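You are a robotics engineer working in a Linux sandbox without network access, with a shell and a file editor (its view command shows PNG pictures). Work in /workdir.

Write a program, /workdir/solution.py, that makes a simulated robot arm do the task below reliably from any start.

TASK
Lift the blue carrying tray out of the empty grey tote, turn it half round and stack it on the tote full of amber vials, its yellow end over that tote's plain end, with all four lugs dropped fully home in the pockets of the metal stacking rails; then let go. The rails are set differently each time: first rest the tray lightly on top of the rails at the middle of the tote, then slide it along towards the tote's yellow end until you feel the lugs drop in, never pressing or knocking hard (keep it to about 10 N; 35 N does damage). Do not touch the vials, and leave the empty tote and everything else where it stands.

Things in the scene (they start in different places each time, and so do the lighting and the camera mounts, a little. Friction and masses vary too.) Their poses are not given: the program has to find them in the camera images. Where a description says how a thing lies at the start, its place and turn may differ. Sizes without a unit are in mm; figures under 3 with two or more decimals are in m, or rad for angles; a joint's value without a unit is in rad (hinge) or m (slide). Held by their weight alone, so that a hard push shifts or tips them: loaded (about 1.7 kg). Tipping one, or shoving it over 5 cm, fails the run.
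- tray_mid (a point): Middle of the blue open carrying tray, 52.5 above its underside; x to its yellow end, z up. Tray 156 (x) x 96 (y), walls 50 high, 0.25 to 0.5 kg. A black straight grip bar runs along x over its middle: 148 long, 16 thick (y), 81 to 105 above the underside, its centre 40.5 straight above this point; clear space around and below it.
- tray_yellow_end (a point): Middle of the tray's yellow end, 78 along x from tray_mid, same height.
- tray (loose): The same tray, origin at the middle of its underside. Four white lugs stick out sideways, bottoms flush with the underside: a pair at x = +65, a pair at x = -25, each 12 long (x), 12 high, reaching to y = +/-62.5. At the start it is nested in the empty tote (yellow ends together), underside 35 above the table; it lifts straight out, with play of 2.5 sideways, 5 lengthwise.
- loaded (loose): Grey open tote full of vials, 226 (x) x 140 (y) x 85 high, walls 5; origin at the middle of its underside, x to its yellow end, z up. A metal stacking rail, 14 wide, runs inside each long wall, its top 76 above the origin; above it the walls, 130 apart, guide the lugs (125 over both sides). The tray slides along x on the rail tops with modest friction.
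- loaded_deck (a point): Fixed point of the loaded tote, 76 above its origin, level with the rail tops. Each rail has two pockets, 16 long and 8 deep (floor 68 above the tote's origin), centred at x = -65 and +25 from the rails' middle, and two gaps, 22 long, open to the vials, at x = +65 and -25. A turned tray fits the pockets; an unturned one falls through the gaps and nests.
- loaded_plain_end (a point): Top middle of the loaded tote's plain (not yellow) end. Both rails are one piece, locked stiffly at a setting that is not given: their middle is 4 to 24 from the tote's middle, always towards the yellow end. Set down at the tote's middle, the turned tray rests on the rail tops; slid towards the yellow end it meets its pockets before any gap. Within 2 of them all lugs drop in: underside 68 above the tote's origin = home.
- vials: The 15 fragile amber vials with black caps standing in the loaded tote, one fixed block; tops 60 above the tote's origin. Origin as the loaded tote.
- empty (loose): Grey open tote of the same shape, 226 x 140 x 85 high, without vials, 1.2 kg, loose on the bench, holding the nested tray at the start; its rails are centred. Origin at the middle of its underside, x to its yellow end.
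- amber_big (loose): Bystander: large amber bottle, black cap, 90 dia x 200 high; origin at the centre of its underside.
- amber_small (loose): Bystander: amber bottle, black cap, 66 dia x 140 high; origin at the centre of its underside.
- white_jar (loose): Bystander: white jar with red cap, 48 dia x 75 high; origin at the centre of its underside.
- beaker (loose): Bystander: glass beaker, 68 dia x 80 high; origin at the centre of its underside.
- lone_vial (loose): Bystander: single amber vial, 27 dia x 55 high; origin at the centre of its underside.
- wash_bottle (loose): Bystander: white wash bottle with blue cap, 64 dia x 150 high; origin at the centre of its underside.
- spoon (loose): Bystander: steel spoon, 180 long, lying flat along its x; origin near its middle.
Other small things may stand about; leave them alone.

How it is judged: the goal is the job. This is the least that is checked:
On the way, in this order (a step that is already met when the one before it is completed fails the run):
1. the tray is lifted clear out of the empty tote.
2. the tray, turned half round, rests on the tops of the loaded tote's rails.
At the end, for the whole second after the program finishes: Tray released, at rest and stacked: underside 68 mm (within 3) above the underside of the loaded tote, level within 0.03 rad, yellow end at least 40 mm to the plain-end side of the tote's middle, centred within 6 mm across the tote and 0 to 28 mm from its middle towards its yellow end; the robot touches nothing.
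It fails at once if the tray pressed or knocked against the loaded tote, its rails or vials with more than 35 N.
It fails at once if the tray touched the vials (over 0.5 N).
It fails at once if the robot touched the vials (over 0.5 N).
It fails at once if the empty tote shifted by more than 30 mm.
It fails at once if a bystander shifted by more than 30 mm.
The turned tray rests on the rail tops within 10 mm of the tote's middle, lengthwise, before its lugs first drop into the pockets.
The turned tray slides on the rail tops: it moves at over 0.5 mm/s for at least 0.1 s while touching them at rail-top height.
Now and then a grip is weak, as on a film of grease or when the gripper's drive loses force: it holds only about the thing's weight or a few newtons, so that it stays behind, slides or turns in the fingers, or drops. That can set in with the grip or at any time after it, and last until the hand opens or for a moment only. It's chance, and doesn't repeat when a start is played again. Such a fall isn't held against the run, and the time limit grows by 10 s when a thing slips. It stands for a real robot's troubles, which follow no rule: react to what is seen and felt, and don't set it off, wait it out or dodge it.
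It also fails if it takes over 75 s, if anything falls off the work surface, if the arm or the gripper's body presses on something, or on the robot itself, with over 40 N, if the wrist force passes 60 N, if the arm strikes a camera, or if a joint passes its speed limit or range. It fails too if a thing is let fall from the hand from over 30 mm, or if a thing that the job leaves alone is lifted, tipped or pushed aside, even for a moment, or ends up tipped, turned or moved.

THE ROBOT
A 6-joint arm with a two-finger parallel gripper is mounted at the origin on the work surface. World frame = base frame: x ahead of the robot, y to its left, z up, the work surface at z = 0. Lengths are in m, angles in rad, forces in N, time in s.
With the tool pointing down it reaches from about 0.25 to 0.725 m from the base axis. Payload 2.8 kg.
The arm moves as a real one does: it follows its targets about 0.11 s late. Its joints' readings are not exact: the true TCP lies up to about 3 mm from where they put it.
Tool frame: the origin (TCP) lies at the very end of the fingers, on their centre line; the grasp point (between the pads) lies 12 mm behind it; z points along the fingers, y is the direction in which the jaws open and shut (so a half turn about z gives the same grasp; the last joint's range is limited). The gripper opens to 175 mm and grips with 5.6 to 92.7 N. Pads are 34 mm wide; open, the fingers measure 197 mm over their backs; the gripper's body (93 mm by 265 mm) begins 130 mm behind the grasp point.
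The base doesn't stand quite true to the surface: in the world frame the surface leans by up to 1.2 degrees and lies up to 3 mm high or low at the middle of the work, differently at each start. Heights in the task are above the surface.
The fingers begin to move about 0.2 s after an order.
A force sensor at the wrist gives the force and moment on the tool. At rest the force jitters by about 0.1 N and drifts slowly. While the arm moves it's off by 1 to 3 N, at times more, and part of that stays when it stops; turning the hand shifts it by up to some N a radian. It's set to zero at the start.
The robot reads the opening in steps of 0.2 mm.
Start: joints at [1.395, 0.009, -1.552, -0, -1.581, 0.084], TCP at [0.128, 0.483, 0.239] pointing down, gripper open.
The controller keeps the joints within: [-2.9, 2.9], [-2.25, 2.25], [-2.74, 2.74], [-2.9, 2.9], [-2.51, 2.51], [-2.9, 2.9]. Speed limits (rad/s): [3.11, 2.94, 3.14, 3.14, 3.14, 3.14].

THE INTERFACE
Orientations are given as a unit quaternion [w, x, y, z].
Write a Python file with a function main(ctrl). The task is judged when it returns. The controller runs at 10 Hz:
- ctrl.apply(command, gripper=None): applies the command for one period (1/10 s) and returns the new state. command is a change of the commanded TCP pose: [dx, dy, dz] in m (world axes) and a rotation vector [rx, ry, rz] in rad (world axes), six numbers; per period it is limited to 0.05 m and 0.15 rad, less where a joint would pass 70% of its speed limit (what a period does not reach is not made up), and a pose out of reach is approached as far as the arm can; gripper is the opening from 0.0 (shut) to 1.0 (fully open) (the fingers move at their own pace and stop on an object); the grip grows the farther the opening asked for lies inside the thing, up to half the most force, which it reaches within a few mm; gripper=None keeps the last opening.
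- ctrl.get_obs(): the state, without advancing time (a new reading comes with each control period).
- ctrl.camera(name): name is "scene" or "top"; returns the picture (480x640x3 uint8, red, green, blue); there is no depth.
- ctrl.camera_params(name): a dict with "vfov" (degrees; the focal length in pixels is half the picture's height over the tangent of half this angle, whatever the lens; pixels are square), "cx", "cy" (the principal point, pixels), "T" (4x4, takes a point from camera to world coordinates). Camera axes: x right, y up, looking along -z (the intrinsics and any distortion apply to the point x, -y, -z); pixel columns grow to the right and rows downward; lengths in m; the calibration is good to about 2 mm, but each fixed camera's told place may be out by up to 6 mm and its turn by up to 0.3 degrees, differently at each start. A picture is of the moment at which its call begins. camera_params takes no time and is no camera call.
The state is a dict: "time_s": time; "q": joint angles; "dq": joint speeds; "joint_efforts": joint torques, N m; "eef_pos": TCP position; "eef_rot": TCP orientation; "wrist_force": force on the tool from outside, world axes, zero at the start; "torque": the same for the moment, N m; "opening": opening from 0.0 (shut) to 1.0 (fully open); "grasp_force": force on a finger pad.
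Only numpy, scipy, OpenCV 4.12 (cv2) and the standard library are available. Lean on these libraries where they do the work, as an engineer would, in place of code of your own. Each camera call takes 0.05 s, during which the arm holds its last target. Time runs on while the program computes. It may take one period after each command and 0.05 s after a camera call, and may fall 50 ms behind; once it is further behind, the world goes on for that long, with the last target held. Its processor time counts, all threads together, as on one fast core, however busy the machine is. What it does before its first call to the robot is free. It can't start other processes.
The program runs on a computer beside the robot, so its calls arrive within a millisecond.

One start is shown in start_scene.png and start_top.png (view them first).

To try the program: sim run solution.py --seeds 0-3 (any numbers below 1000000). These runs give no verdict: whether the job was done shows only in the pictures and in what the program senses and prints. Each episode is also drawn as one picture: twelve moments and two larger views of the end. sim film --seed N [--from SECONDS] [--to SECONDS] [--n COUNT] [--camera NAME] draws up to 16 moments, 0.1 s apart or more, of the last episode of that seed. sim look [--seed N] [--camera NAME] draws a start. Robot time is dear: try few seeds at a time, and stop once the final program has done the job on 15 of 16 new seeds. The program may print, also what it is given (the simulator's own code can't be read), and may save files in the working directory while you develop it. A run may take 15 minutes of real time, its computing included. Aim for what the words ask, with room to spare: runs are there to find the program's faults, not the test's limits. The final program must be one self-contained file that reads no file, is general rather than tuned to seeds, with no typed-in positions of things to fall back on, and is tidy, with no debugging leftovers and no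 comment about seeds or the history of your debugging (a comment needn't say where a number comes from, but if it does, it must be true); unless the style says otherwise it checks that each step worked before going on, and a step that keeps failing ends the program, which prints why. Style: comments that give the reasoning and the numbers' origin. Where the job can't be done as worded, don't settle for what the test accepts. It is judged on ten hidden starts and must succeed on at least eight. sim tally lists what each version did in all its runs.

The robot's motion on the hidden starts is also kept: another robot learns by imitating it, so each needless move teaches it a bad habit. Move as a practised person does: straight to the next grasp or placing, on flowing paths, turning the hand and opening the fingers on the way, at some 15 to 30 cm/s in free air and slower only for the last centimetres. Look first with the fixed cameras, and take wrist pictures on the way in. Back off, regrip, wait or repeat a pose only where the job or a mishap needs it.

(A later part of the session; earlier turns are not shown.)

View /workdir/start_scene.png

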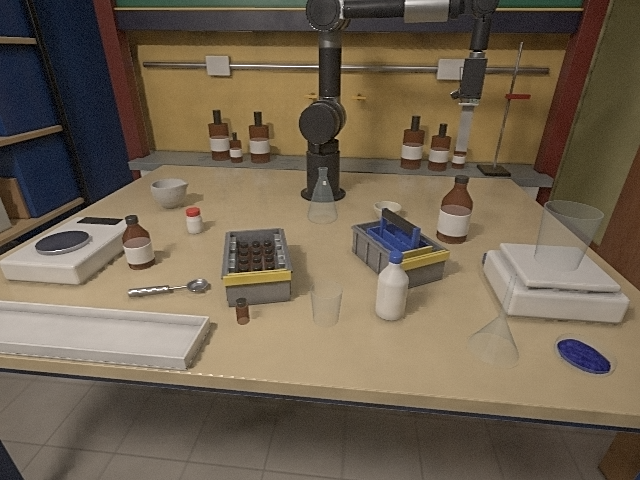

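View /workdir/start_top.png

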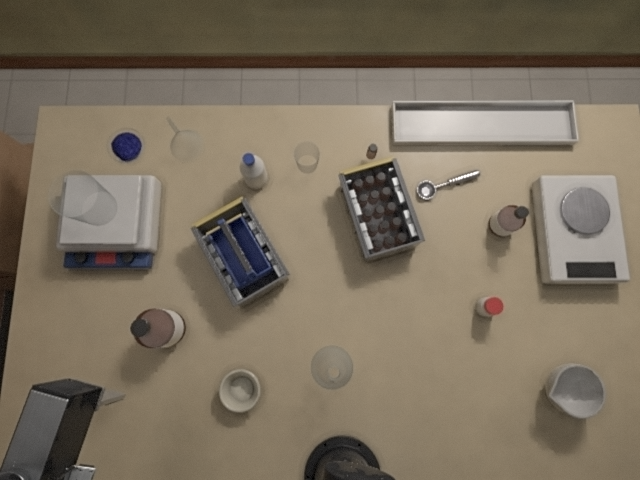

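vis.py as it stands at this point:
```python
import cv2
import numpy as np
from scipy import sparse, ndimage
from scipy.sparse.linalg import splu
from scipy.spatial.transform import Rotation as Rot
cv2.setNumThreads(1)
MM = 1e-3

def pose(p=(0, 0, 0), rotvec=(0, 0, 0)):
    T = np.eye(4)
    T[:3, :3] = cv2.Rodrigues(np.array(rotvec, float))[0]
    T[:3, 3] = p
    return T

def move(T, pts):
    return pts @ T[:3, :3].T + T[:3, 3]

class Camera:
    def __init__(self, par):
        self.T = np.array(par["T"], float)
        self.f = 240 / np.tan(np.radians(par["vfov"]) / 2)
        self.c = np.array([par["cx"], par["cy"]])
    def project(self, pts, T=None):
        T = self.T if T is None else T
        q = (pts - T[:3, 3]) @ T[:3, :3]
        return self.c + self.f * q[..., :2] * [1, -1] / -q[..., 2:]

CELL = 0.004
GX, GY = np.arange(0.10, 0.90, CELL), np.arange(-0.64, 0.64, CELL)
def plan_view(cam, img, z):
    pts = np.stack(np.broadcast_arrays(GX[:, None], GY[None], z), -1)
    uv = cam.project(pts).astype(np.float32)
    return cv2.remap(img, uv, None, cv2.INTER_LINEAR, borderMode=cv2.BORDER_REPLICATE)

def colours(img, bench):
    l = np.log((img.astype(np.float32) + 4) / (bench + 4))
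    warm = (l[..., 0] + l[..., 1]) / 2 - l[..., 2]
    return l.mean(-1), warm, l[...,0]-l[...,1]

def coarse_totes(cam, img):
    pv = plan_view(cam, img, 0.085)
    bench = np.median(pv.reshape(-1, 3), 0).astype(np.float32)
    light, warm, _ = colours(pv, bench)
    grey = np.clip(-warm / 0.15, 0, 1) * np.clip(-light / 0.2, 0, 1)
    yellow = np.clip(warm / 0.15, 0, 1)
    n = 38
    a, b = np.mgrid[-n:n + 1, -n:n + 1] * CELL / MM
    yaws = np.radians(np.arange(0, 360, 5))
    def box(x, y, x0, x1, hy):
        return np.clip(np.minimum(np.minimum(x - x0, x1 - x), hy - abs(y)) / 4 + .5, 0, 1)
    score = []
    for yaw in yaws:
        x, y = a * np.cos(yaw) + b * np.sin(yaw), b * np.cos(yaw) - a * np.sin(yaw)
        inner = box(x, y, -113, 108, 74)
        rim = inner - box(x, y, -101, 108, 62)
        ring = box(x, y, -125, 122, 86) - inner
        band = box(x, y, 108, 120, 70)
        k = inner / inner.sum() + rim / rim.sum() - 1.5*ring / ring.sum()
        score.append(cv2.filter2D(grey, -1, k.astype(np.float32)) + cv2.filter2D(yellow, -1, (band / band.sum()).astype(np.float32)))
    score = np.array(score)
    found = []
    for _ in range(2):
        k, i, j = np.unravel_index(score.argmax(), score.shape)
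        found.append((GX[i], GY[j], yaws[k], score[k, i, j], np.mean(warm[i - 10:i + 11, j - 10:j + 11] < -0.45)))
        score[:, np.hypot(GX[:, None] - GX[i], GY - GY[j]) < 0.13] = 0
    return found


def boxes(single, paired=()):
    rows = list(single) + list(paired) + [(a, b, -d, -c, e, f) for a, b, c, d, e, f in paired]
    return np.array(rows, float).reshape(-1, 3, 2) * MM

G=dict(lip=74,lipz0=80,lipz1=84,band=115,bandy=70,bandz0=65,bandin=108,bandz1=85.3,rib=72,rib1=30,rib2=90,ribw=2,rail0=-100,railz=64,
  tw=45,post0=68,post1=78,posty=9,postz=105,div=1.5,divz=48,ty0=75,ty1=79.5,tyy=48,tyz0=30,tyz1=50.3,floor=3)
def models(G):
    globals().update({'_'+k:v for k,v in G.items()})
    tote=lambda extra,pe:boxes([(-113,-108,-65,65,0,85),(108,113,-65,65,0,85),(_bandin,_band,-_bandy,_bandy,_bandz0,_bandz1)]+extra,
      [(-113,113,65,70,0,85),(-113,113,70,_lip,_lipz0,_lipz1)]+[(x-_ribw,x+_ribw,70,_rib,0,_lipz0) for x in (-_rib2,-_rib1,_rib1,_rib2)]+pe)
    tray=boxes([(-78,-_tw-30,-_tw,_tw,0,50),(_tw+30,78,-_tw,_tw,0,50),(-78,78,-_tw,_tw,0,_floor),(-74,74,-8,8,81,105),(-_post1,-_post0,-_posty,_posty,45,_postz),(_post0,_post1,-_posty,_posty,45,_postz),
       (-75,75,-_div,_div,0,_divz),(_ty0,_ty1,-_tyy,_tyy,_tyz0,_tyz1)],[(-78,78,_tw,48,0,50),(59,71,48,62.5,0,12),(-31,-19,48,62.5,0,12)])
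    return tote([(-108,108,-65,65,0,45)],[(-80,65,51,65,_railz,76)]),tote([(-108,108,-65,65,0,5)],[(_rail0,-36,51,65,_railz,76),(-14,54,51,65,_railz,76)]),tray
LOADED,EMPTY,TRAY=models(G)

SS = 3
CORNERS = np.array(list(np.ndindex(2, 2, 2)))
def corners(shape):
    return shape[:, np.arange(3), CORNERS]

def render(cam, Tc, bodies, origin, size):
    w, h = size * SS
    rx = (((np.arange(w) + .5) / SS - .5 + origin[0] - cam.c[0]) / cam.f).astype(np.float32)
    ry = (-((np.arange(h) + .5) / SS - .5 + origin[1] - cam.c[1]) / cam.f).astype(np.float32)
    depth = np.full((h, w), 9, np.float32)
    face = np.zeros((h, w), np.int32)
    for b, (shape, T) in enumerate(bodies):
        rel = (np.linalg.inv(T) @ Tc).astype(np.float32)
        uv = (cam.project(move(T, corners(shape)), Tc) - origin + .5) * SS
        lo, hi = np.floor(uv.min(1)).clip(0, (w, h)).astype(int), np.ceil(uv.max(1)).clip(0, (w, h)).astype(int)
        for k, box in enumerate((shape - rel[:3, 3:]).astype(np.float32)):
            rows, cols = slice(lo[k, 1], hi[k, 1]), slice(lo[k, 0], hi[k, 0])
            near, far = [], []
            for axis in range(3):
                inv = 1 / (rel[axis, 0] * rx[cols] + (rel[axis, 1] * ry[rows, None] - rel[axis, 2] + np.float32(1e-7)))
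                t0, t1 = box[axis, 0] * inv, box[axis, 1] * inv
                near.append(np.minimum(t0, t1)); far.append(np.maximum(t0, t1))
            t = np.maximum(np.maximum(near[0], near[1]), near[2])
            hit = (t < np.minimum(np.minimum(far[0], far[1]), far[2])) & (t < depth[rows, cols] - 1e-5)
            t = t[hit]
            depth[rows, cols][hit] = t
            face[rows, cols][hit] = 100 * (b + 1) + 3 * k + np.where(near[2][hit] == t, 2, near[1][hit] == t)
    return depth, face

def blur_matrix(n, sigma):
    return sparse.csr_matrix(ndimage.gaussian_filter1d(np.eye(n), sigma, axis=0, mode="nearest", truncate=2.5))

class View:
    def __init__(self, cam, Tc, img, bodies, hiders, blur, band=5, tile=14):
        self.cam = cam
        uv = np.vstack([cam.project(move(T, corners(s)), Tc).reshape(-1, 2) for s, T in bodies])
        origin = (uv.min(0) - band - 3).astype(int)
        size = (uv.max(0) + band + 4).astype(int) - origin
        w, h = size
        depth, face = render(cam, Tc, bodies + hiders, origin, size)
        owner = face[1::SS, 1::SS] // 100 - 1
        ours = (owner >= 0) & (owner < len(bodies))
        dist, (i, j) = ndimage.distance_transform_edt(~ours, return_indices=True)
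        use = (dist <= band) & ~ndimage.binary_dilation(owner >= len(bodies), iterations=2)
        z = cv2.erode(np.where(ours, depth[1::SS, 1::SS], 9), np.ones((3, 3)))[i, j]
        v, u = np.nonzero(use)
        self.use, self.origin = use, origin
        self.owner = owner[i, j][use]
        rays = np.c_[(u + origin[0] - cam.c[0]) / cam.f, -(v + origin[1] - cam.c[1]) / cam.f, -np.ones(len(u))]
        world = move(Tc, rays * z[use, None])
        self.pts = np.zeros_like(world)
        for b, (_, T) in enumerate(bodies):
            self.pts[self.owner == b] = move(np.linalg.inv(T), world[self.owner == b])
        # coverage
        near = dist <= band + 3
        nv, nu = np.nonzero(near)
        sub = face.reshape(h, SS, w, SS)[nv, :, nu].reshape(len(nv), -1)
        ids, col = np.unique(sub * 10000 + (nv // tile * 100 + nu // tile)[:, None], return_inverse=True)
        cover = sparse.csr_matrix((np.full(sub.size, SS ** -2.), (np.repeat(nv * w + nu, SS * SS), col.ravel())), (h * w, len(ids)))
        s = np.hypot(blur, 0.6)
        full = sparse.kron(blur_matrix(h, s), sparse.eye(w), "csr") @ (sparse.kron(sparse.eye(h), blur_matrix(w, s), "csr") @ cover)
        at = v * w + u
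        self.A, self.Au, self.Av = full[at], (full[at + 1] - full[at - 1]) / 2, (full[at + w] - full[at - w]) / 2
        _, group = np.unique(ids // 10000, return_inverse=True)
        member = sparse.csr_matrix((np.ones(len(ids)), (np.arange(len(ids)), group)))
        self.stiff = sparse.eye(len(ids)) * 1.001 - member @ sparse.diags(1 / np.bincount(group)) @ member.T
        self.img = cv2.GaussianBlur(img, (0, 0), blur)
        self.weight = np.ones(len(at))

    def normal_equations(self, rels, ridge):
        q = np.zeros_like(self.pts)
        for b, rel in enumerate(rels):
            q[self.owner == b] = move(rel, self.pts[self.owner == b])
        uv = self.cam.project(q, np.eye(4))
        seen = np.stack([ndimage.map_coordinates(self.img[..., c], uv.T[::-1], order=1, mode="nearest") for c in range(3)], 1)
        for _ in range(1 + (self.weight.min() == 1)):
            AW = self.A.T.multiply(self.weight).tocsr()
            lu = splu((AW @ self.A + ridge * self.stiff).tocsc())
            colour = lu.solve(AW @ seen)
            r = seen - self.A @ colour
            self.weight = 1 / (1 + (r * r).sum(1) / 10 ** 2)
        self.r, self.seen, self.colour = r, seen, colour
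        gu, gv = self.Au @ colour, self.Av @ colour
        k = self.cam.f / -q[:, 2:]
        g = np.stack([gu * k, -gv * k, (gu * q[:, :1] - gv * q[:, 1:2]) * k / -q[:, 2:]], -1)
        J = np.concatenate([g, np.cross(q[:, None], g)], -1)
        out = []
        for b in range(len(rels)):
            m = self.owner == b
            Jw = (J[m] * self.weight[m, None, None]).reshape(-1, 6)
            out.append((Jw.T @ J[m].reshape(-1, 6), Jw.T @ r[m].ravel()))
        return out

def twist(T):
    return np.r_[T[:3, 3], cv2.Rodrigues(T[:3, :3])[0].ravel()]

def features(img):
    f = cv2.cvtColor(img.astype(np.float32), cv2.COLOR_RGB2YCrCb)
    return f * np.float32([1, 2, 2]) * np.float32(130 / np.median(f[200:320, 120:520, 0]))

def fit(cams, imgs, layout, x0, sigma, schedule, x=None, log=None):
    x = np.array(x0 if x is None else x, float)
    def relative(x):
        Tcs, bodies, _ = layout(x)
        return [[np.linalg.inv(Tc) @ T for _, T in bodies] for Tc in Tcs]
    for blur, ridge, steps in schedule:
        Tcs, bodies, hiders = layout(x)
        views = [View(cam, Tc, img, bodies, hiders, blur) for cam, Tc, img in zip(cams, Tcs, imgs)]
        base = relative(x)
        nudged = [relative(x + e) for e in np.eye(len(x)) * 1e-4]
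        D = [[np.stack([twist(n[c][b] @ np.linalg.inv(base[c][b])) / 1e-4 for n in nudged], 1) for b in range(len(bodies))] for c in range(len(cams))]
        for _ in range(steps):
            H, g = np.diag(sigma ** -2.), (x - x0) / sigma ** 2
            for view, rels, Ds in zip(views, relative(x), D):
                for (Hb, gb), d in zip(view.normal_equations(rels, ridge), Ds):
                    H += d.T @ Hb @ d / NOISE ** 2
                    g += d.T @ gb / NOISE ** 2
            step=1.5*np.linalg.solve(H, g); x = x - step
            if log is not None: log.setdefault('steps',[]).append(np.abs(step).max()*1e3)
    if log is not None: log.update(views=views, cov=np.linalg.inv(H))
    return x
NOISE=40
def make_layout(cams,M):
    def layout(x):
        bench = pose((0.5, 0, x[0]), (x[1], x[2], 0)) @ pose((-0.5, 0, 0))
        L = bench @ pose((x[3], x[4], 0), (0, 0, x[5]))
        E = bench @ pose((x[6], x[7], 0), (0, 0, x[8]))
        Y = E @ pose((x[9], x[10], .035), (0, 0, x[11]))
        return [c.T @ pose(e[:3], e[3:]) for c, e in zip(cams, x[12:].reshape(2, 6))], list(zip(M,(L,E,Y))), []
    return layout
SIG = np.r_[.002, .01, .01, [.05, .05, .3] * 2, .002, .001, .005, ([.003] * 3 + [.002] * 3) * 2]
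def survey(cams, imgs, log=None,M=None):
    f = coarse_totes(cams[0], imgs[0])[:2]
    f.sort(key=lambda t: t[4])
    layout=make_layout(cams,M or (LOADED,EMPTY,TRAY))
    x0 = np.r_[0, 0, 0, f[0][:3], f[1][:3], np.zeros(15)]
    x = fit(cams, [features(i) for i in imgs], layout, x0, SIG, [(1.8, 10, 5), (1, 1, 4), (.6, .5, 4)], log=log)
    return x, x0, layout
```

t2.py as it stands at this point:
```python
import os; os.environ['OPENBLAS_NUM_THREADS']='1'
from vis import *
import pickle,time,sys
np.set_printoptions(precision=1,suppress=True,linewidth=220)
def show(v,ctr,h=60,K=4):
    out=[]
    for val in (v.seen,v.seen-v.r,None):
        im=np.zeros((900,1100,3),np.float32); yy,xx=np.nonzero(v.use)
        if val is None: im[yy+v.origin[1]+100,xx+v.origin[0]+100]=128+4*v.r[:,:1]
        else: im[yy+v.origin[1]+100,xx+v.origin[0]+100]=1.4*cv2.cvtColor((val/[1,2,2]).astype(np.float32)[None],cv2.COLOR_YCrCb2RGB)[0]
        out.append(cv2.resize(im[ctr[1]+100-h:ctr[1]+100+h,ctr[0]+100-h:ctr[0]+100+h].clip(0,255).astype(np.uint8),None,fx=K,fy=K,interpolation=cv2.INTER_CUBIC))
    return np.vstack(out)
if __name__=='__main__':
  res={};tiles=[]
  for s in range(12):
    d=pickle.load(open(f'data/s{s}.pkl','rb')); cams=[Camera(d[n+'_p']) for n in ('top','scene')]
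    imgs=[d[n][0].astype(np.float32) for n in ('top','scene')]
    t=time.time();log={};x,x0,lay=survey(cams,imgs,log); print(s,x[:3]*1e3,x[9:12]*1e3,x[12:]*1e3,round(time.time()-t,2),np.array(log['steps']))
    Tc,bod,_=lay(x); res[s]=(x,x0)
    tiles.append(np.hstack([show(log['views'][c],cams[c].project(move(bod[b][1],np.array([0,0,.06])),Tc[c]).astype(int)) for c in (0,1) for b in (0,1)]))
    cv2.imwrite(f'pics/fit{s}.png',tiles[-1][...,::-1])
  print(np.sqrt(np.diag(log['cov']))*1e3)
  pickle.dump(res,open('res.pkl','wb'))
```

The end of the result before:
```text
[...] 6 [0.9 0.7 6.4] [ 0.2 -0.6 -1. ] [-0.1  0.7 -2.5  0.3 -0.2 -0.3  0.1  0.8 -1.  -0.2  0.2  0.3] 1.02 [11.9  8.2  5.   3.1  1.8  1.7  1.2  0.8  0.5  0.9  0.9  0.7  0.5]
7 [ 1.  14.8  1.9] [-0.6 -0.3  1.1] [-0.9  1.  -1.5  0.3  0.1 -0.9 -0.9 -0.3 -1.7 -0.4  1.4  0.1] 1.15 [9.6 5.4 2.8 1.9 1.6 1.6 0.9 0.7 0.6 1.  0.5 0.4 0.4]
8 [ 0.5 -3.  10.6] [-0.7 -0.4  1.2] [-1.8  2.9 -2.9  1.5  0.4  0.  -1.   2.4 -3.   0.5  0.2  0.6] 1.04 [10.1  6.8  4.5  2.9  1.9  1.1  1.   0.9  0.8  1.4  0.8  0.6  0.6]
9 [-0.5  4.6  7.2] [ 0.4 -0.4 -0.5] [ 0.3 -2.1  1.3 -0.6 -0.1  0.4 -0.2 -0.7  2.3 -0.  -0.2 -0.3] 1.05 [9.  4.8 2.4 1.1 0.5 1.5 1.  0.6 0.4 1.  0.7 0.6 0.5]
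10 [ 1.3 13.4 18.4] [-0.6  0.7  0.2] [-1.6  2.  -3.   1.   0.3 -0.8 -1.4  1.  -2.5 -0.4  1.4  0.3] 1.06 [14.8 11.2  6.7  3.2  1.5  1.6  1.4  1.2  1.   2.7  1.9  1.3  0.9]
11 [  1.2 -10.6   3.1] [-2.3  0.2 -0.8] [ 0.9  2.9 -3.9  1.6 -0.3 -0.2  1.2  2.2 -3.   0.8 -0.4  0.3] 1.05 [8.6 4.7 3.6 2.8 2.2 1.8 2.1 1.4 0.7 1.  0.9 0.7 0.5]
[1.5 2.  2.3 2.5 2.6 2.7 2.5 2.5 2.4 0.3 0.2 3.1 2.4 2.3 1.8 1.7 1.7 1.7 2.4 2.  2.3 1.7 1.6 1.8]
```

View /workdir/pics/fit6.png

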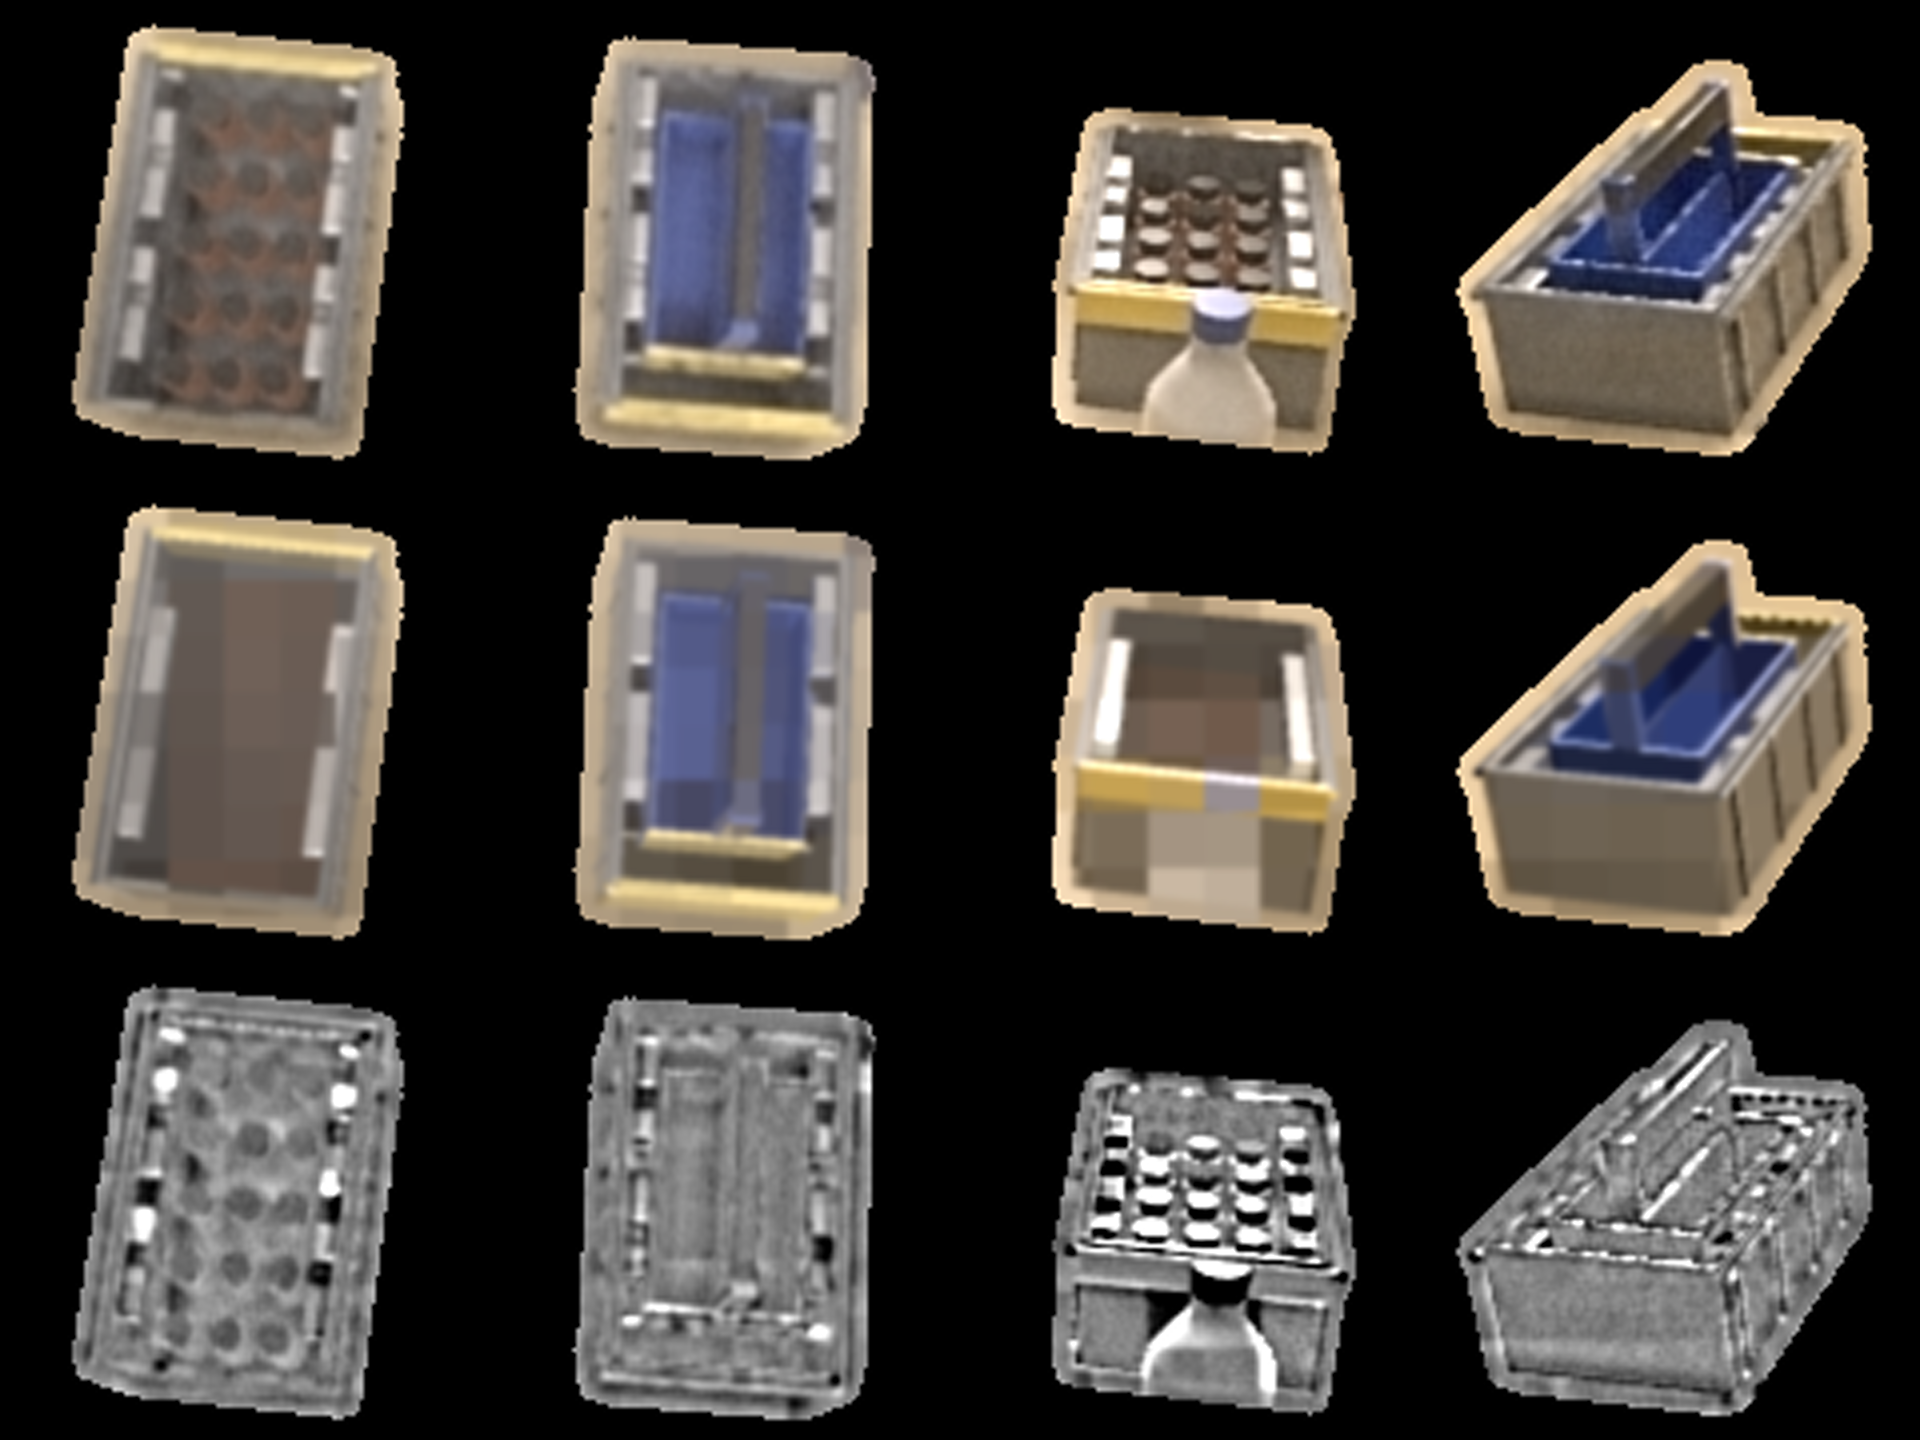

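```bash
cd /workdir; python3 - <<'E'
s=open('vis.py').read()
a=s.index("    return tote([(-108"); b=s.index("SS = 3")
s=s[:a]+'''    rails=[(a,b,51,65,_railz,z) for a,b,z in ((_rail0,-73,76),(-73,-57,68),(-57,-36,76),(-14,17,76),(17,33,68),(33,54,76),(76,_rail1,76))]
    return tote([(-108,108,-65,65,0,_vz)],[]),tote([(-108,108,-65,65,0,5)],[]),tray,boxes([],rails),boxes([],rails)
import json,os
G.update(rail1=83,vz=40)
if os.path.exists('G.json'): G.update(json.load(open('G.json')))
MODELS=models(G)

'''+s[b:]
s=s.replace("x[12:].reshape(2, 6))], list(zip(M,(L,E,Y)))","x[13:].reshape(2, 6))], list(zip(M,(L,E,Y,L@pose((x[12],0,0)),E)))")
s=s.replace(".002, .001, .005, (",".002, .001, .005, .008,(").replace("np.zeros(15)]","0,0,0,.014,np.zeros(12)]").replace("(LOADED,EMPTY,TRAY)","MODELS")
s=s.replace("        out = []\n","        flat = J.reshape(len(J), 18)\n        J = (flat - self.A @ lu.solve(AW @ flat)).reshape(J.shape)\n        out = []\n").replace("step=1.5*","step=1.3*")
open('vis.py','w').write(s)
E
sed -i 's/x\[9:12\]\*1e3,x\[12:\]/x[9:13]*1e3,x[13:]/' t2.py
cat > geo.py <<'E'
import os; os.environ['OPENBLAS_NUM_THREADS']='1'
from vis import *
import pickle,json
from multiprocessing import Pool
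D=[]
for s in range(12):
    d=pickle.load(open(f'data/s{s}.pkl','rb')); D.append(([Camera(d[n+'_p']) for n in ('top','scene')],[features(d[n][0]/2+d[n][1]/2) for n in ('top','scene')]))
def cost(a):
    s,G,x=a; cams,imgs=D[s]; Tc,bod,_=make_layout(cams,models(G))(x); c=0
    for i in (0,1):
        v=View(cams[i],Tc[i],imgs[i],bod,[],.6); rel=[np.linalg.inv(Tc[i])@T for _,T in bod]
        v.normal_equations(rel,.5)
        c+=(np.log1p((v.r**2).sum(1)/100)-.05).sum()
    return c
def refit(a):
    s,G,x,x0=a; return fit(*D[s],make_layout(D[s][0],models(G)),x0,SIG,[(.6,.5,6)],x=x)
res=pickle.load(open('res.pkl','rb')); X=[res[s][0] for s in range(12)]
with Pool(4) as P:
  for h in (2,1,.7):
    f=lambda G:sum(P.map(cost,[(s,G,X[s]) for s in range(12)]))
    c0=f(G)
    for k in G:
        st=h*(4 if k in('rail0','vz','divz','tyz0','railz','floor') else 1)
        for sg in (1,-1):
            mv=False
            while True:
                G2=dict(G);G2[k]+=sg*st;c=f(G2)
                if c<c0-5: c0=c;G.update(G2);mv=True
                else: break
            if mv:break
    X=P.map(refit,[(s,G,X[s],res[s][1]) for s in range(12)])
    print(c0,{k:round(v,1) for k,v in G.items()},flush=True)
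json.dump(G,open('G.json','w'))
E
python3 t2.py 2>&1 | grep -v -i warn; time python3 geo.py;python3 t2.py
```

View /workdir/pics/fit3.png

```text
0 [ 3.5 12.1 -2.2] [ 0.3  0.3  0.2 22.4] [ 0.3 -1.9 -3.4 -0.9 -0.6 -0.1  0.1 -4.1 -0.8 -1.8  0.1  0.1] 1.21 [24.5  8.   5.7  4.5  3.5  5.8  3.4  2.1  1.   1.5  1.2  1.   0.7]
1 [-1.2  5.5 13.6] [-1.9 -0.1 -0.6 18.8] [ 2.5  2.4 -0.4  1.3 -1.6  0.5  2.9  3.3 -0.7  1.  -1.6 -0.1] 1.18 [5.6 4.7 3.9 1.5 0.5 2.2 0.5 0.3 0.1 2.1 1.  0.4 0.2]
2 [ 0.5 18.4  8.6] [ 0.8  0.8  1.1 17.3] [ 0.  -2.9 -4.1 -1.2 -0.6 -0.4 -0.5  2.2  3.2  0.9  0.8  0. ] 1.18 [18.   5.4  2.7  1.   0.3  4.   1.6  0.4  0.2  3.2  0.9  0.5  0.3]
3 [-1.6  6.8 -5.4] [-0.9  0.6 -0.8 15.5] [-1.  -0.5  0.4 -0.1  0.3 -0.2 -1.1  2.7  2.   1.7  0.8  0. ] 1.19 [22.7 10.8  3.   1.3  0.1  3.8  1.2  0.6  0.2  2.9  0.6  0.3  0.2]
4 [0.8 6.  8.8] [-2.4  0.5 -0.9 16.5] [ 0.2 -0.7  0.2 -0.5 -0.2  0.4  0.2 -1.9 -0.1 -1.3 -0.4 -0.2] 1.24 [8.6 2.7 0.9 0.6 0.3 3.3 1.  0.3 0.2 1.9 1.  0.5 0.3]
5 [-2.3 19.1  0.3] [ 2.3 -0.  -0.8 22.2] [ 1.7  1.3  5.8  0.4  0.6  1.2  1.6 -0.9 -0.1 -0.2 -1.1 -2.5] 1.31 [22.9 14.9  6.1  5.7  4.2  4.2  0.9  0.4  0.2  3.   0.7  0.2  0.1]
6 [0.7 0.1 9.4] [-0.6 -0.5 -1.5 20.6] [-0.1  0.4 -1.4  0.2 -0.  -0.1 -0.1  0.1 -0.7 -0.4  0.1  0.1] 1.13 [20.7 10.6  2.8  1.3  0.5  4.2  1.9  0.7  0.2  0.7  0.8  0.5  0.3]
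7 [ 0.3 16.9 -0.6] [-1.3  0.  -0.1 12.5] [-1.2  0.8  0.2  0.2 -0.1 -0.9 -1.2 -0.7 -1.2 -0.4  1.6  0.4] 1.34 [14.4  7.6  1.5  0.4  0.2  2.6  1.7  0.8  0.3  1.6  0.4  0.2  0.1]
8 [ 0.3 -4.1 11. ] [-0.1 -0.5 -0.1  7.4] [-1.7  2.8 -2.5  1.6  0.4 -0.  -0.9  2.5 -2.7  0.7  0.3  0.5] 1.23 [18.7  9.2  4.   1.6  0.4  2.   1.6  1.2  0.5  1.5  0.7  0.6  0.5]
9 [-0.8  6.7  6.1] [ 0.7  0.  -0.7 20. ] [ 0.  -2.   2.3 -0.5  0.   0.2 -0.4 -1.1  2.2 -0.1  0.1 -0.3] 1.15 [16.1  3.3  0.7  0.3  0.1  4.   1.2  0.3  0.1  1.6  0.6  0.5  0.3]
10 [ 0.5 11.5 14.4] [-0.   0.3 -0.3 16.6] [-1.6  1.2 -1.6  0.8  0.3 -0.8 -1.4  1.  -1.4 -0.   1.5  0.3] 1.14 [24.1 12.6  2.7  0.6  0.1  3.4  1.5  1.   0.7  2.   0.7  0.6  0.4]
11 [  0.9 -11.7   4.7] [-2.4  0.3  0.1  9.4] [ 1.5  1.4 -4.1  1.1 -0.6 -0.3  1.7  2.6 -1.2  1.1 -0.6  0.3] 1.15 [14.6  6.5  5.5  2.6  1.1  3.9  1.4  1.2  0.5  2.1  0.7  0.3  0.2]
[1.6 2.3 2.9 2.6 2.6 3.5 2.6 2.6 3.2 0.5 0.4 3.8 0.8 2.4 2.4 2.1 1.7 1.7 1.8 2.4 2.1 2.3 1.7 1.7 1.9]
110046.04794989775 {'lip': 76, 'lipz0': 80, 'lipz1': 86, 'band': 117, 'bandy': 74, 'bandz0': 63, 'bandin': 110, 'bandz1': 85.3, 'rib': 74, 'rib1': 30, 'rib2': 90, 'ribw': 2, 'rail0': -108, 'railz': 64, 'tw': 43, 'post0': 70, 'post1': 72, 'posty': 9, 'postz': 107, 'div': 3.5, 'divz': 40, 'ty0': 75, 'ty1': 81.5, 'tyy': 50, 'tyz0': 30, 'tyz1': 50.3, 'floor': -13, 'rail1': 81, 'vz': 40}
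103490.27138163452 {'lip': 77, 'lipz0': 81, 'lipz1': 86, 'band': 118, 'bandy': 72, 'bandz0': 63, 'bandin': 109, 'bandz1': 85.3, 'rib': 74, 'rib1': 30, 'rib2': 90, 'ribw': 3, 'rail0': -104, 'railz': 60, 'tw': 43, 'post0': 67, 'post1': 73, 'posty': 9, 'postz': 106, 'div': 3.5, 'divz': 44, 'ty0': 75, 'ty1': 81.5, 'tyy': 50, 'tyz0': 30, 'tyz1': 50.3, 'floor': -13, 'rail1': 81, 'vz': 40}
101903.30596110963 {'lip': 77, 'lipz0': 81.7, 'lipz1': 86, 'band': 118.7, 'bandy': 71.3, 'bandz0': 63, 'bandin': 109, 'bandz1': 85.3, 'rib': 73.3, 'rib1': 30, 'rib2': 90, 'ribw': 3, 'rail0': -104, 'railz': 60, 'tw': 43, 'post0': 66.3, 'post1': 73, 'posty': 9, 'postz': 105.3, 'div': 2.8, 'divz': 44, 'ty0': 75, 'ty1': 81.5, 'tyy': 49.3, 'tyz0': 30, 'tyz1': 50.3, 'floor': -13, 'rail1': 81, 'vz': 37.2}
0 [ 2.3 10.9 -7.3] [ 0.8 -0.2  0.5 23.9] [ 0.6 -2.3 -0.  -1.1  0.1  0.   0.2 -5.1 -0.1 -2.   0.2 -0.7] 1.23 [26.4  7.9  5.1  3.5  3.2  3.5  3.7  3.7  2.2  3.6  0.4  0.3  0.2]
1 [-1.3  5.7 10.1] [-1.6  0.4 -0.2 19.5] [ 2.4  2.7  0.5  1.8 -1.9 -0.   2.8  2.7 -1.1  1.1 -1.2  0.4] 1.13 [7.2 4.9 2.5 1.  0.6 4.4 0.7 0.3 0.1 2.5 0.6 0.3 0.1]
2 [-1.1 16.7 -5.5] [ 0.2  0.1  0.4 17.4] [ 0.1 -3.9 -1.2 -1.8  0.2  0.3 -0.8  2.4  5.1  1.7  0.5 -0.9] 1.27 [19.9  5.1  2.1  0.8  0.4  3.6  1.2  0.4  0.2  1.7  0.5  0.3  0.3]
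3 [ -2.2   1.6 -10.1] [-1.7 -0.3 -0.7 16. ] [-1.2 -0.6  2.  -0.1  0.2 -0.3 -1.3  2.2  2.3  1.8  0.7  0.4] 1.21 [19.8 11.8  4.5  1.6  0.6  5.3  1.2  0.2  0.1  3.7  0.4  0.1  0.1]
4 [ 1.2  0.4 12.3] [-0.9  0.8 -0.9 18.7] [ 0.2  0.8  1.7  0.6  0.7  1.1  0.2 -3.9 -2.3 -2.1 -1.  -1. ] 1.15 [9.7 3.4 1.8 0.7 0.4 3.6 1.7 0.7 0.4 1.6 0.6 0.2 0.3]
5 [-2.4 20.3 -4.9] [ 1.2 -0.3 -1.8 23.6] [ 1.2  1.4  6.   0.4  0.1  1.1  1.1 -0.8 -0.1 -0.1 -1.  -1.7] 1.22 [22.2 12.   5.4  4.3  2.2  4.8  0.6  0.1  0.1  1.   0.2  0.1  0. ]
6 [-0.   2.4  6.2] [-2.1 -0.7 -2.3 21.7] [-0.1  0.6  0.4  0.2  0.2  0.3 -0.1 -0.1 -0.6 -0.4 -0.1 -0.4] 1.16 [22.2  9.5  2.4  1.   0.3  4.6  1.4  0.4  0.2  1.5  0.5  0.3  0.3]
7 [-0.2 15.2 -4.3] [-0.7  0.4 -1.9 13. ] [-1.5 -0.1  2.   0.   0.2 -0.4 -1.5 -1.5 -0.2 -0.3  1.2  0.1] 1.12 [18.7  6.3  1.4  1.4  0.9  4.3  1.   0.3  0.1  1.3  0.3  0.2  0.1]
8 [-0.8 -4.6  9.2] [-0.6 -1.2  0.3  8.4] [-1.4  1.2 -0.2  0.6  0.3  0.1 -1.2  2.2 -0.6  0.6  0.2  0.4] 1.21 [22.5  9.1  3.1  0.7  0.4  2.8  1.6  1.   0.3  2.5  0.4  0.2  0.1]
9 [-0.9  1.8  1.7] [-0.7 -0.1 -1.6 20.6] [ 0.1 -2.8  1.7 -1.3 -0.1 -0.2 -0.5 -0.4  3.3  0.   0.4  0. ] 1.11 [15.1  2.9  0.5  0.4  0.2  2.5  1.3  0.7  0.4  1.1  0.6  0.3  0.2]
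10 [-1.2  6.1  3.4] [ 0.6  0.2  0.3 17.7] [-1.8  0.5  2.8  0.5  0.9  0.7 -1.9  0.  -0.2  0.2  0.2 -0.4] 1.15 [29.3 11.9  1.8  0.4  0.2  3.5  0.7  0.5  0.4  1.7  0.4  0.1  0.1]
11 [-0.5 -8.4 -0.6] [-0.8  0.   0.4  9.7] [ 1.3  1.6 -0.2  1.1 -0.7 -0.1  1.5  1.5 -0.8  1.  -0.6  0.4] 1.21 [16.   8.5  5.8  0.9  0.5  3.8  1.2  0.3  0.1  1.2  0.6  0.2  0.1]
[1.6 2.3 2.8 2.6 2.6 3.5 2.6 2.6 3.  0.4 0.3 3.6 0.8 2.4 2.4 2.1 1.7 1.7 1.8 2.4 2.1 2.3 1.7 1.7 1.9]
/workdir/vis.py:107: RuntimeWarning: divide by zero encountered in divide
  inv = 1 / (rel[axis, 0] * rx[cols] + (rel[axis, 1] * ry[rows, None] - rel[axis, 2] + np.float32(1e-7)))
/workdir/vis.py:107: RuntimeWarning: divide by zero encountered in divide
  inv = 1 / (rel[axis, 0] * rx[cols] + (rel[axis, 1] * ry[rows, None] - rel[axis, 2] + np.float32(1e-7)))
/workdir/vis.py:107: RuntimeWarning: divide by zero encountered in divide
  inv = 1 / (rel[axis, 0] * rx[cols] + (rel[axis, 1] * ry[rows, None] - rel[axis, 2] + np.float32(1e-7)))
/workdir/vis.py:107: RuntimeWarning: divide by zero encountered in divide
  inv = 1 / (rel[axis, 0] * rx[cols] + (rel[axis, 1] * ry[rows, None] - rel[axis, 2] + np.float32(1e-7)))

real	1m12.956s
user	4m23.605s
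sys	0m10.083s
```

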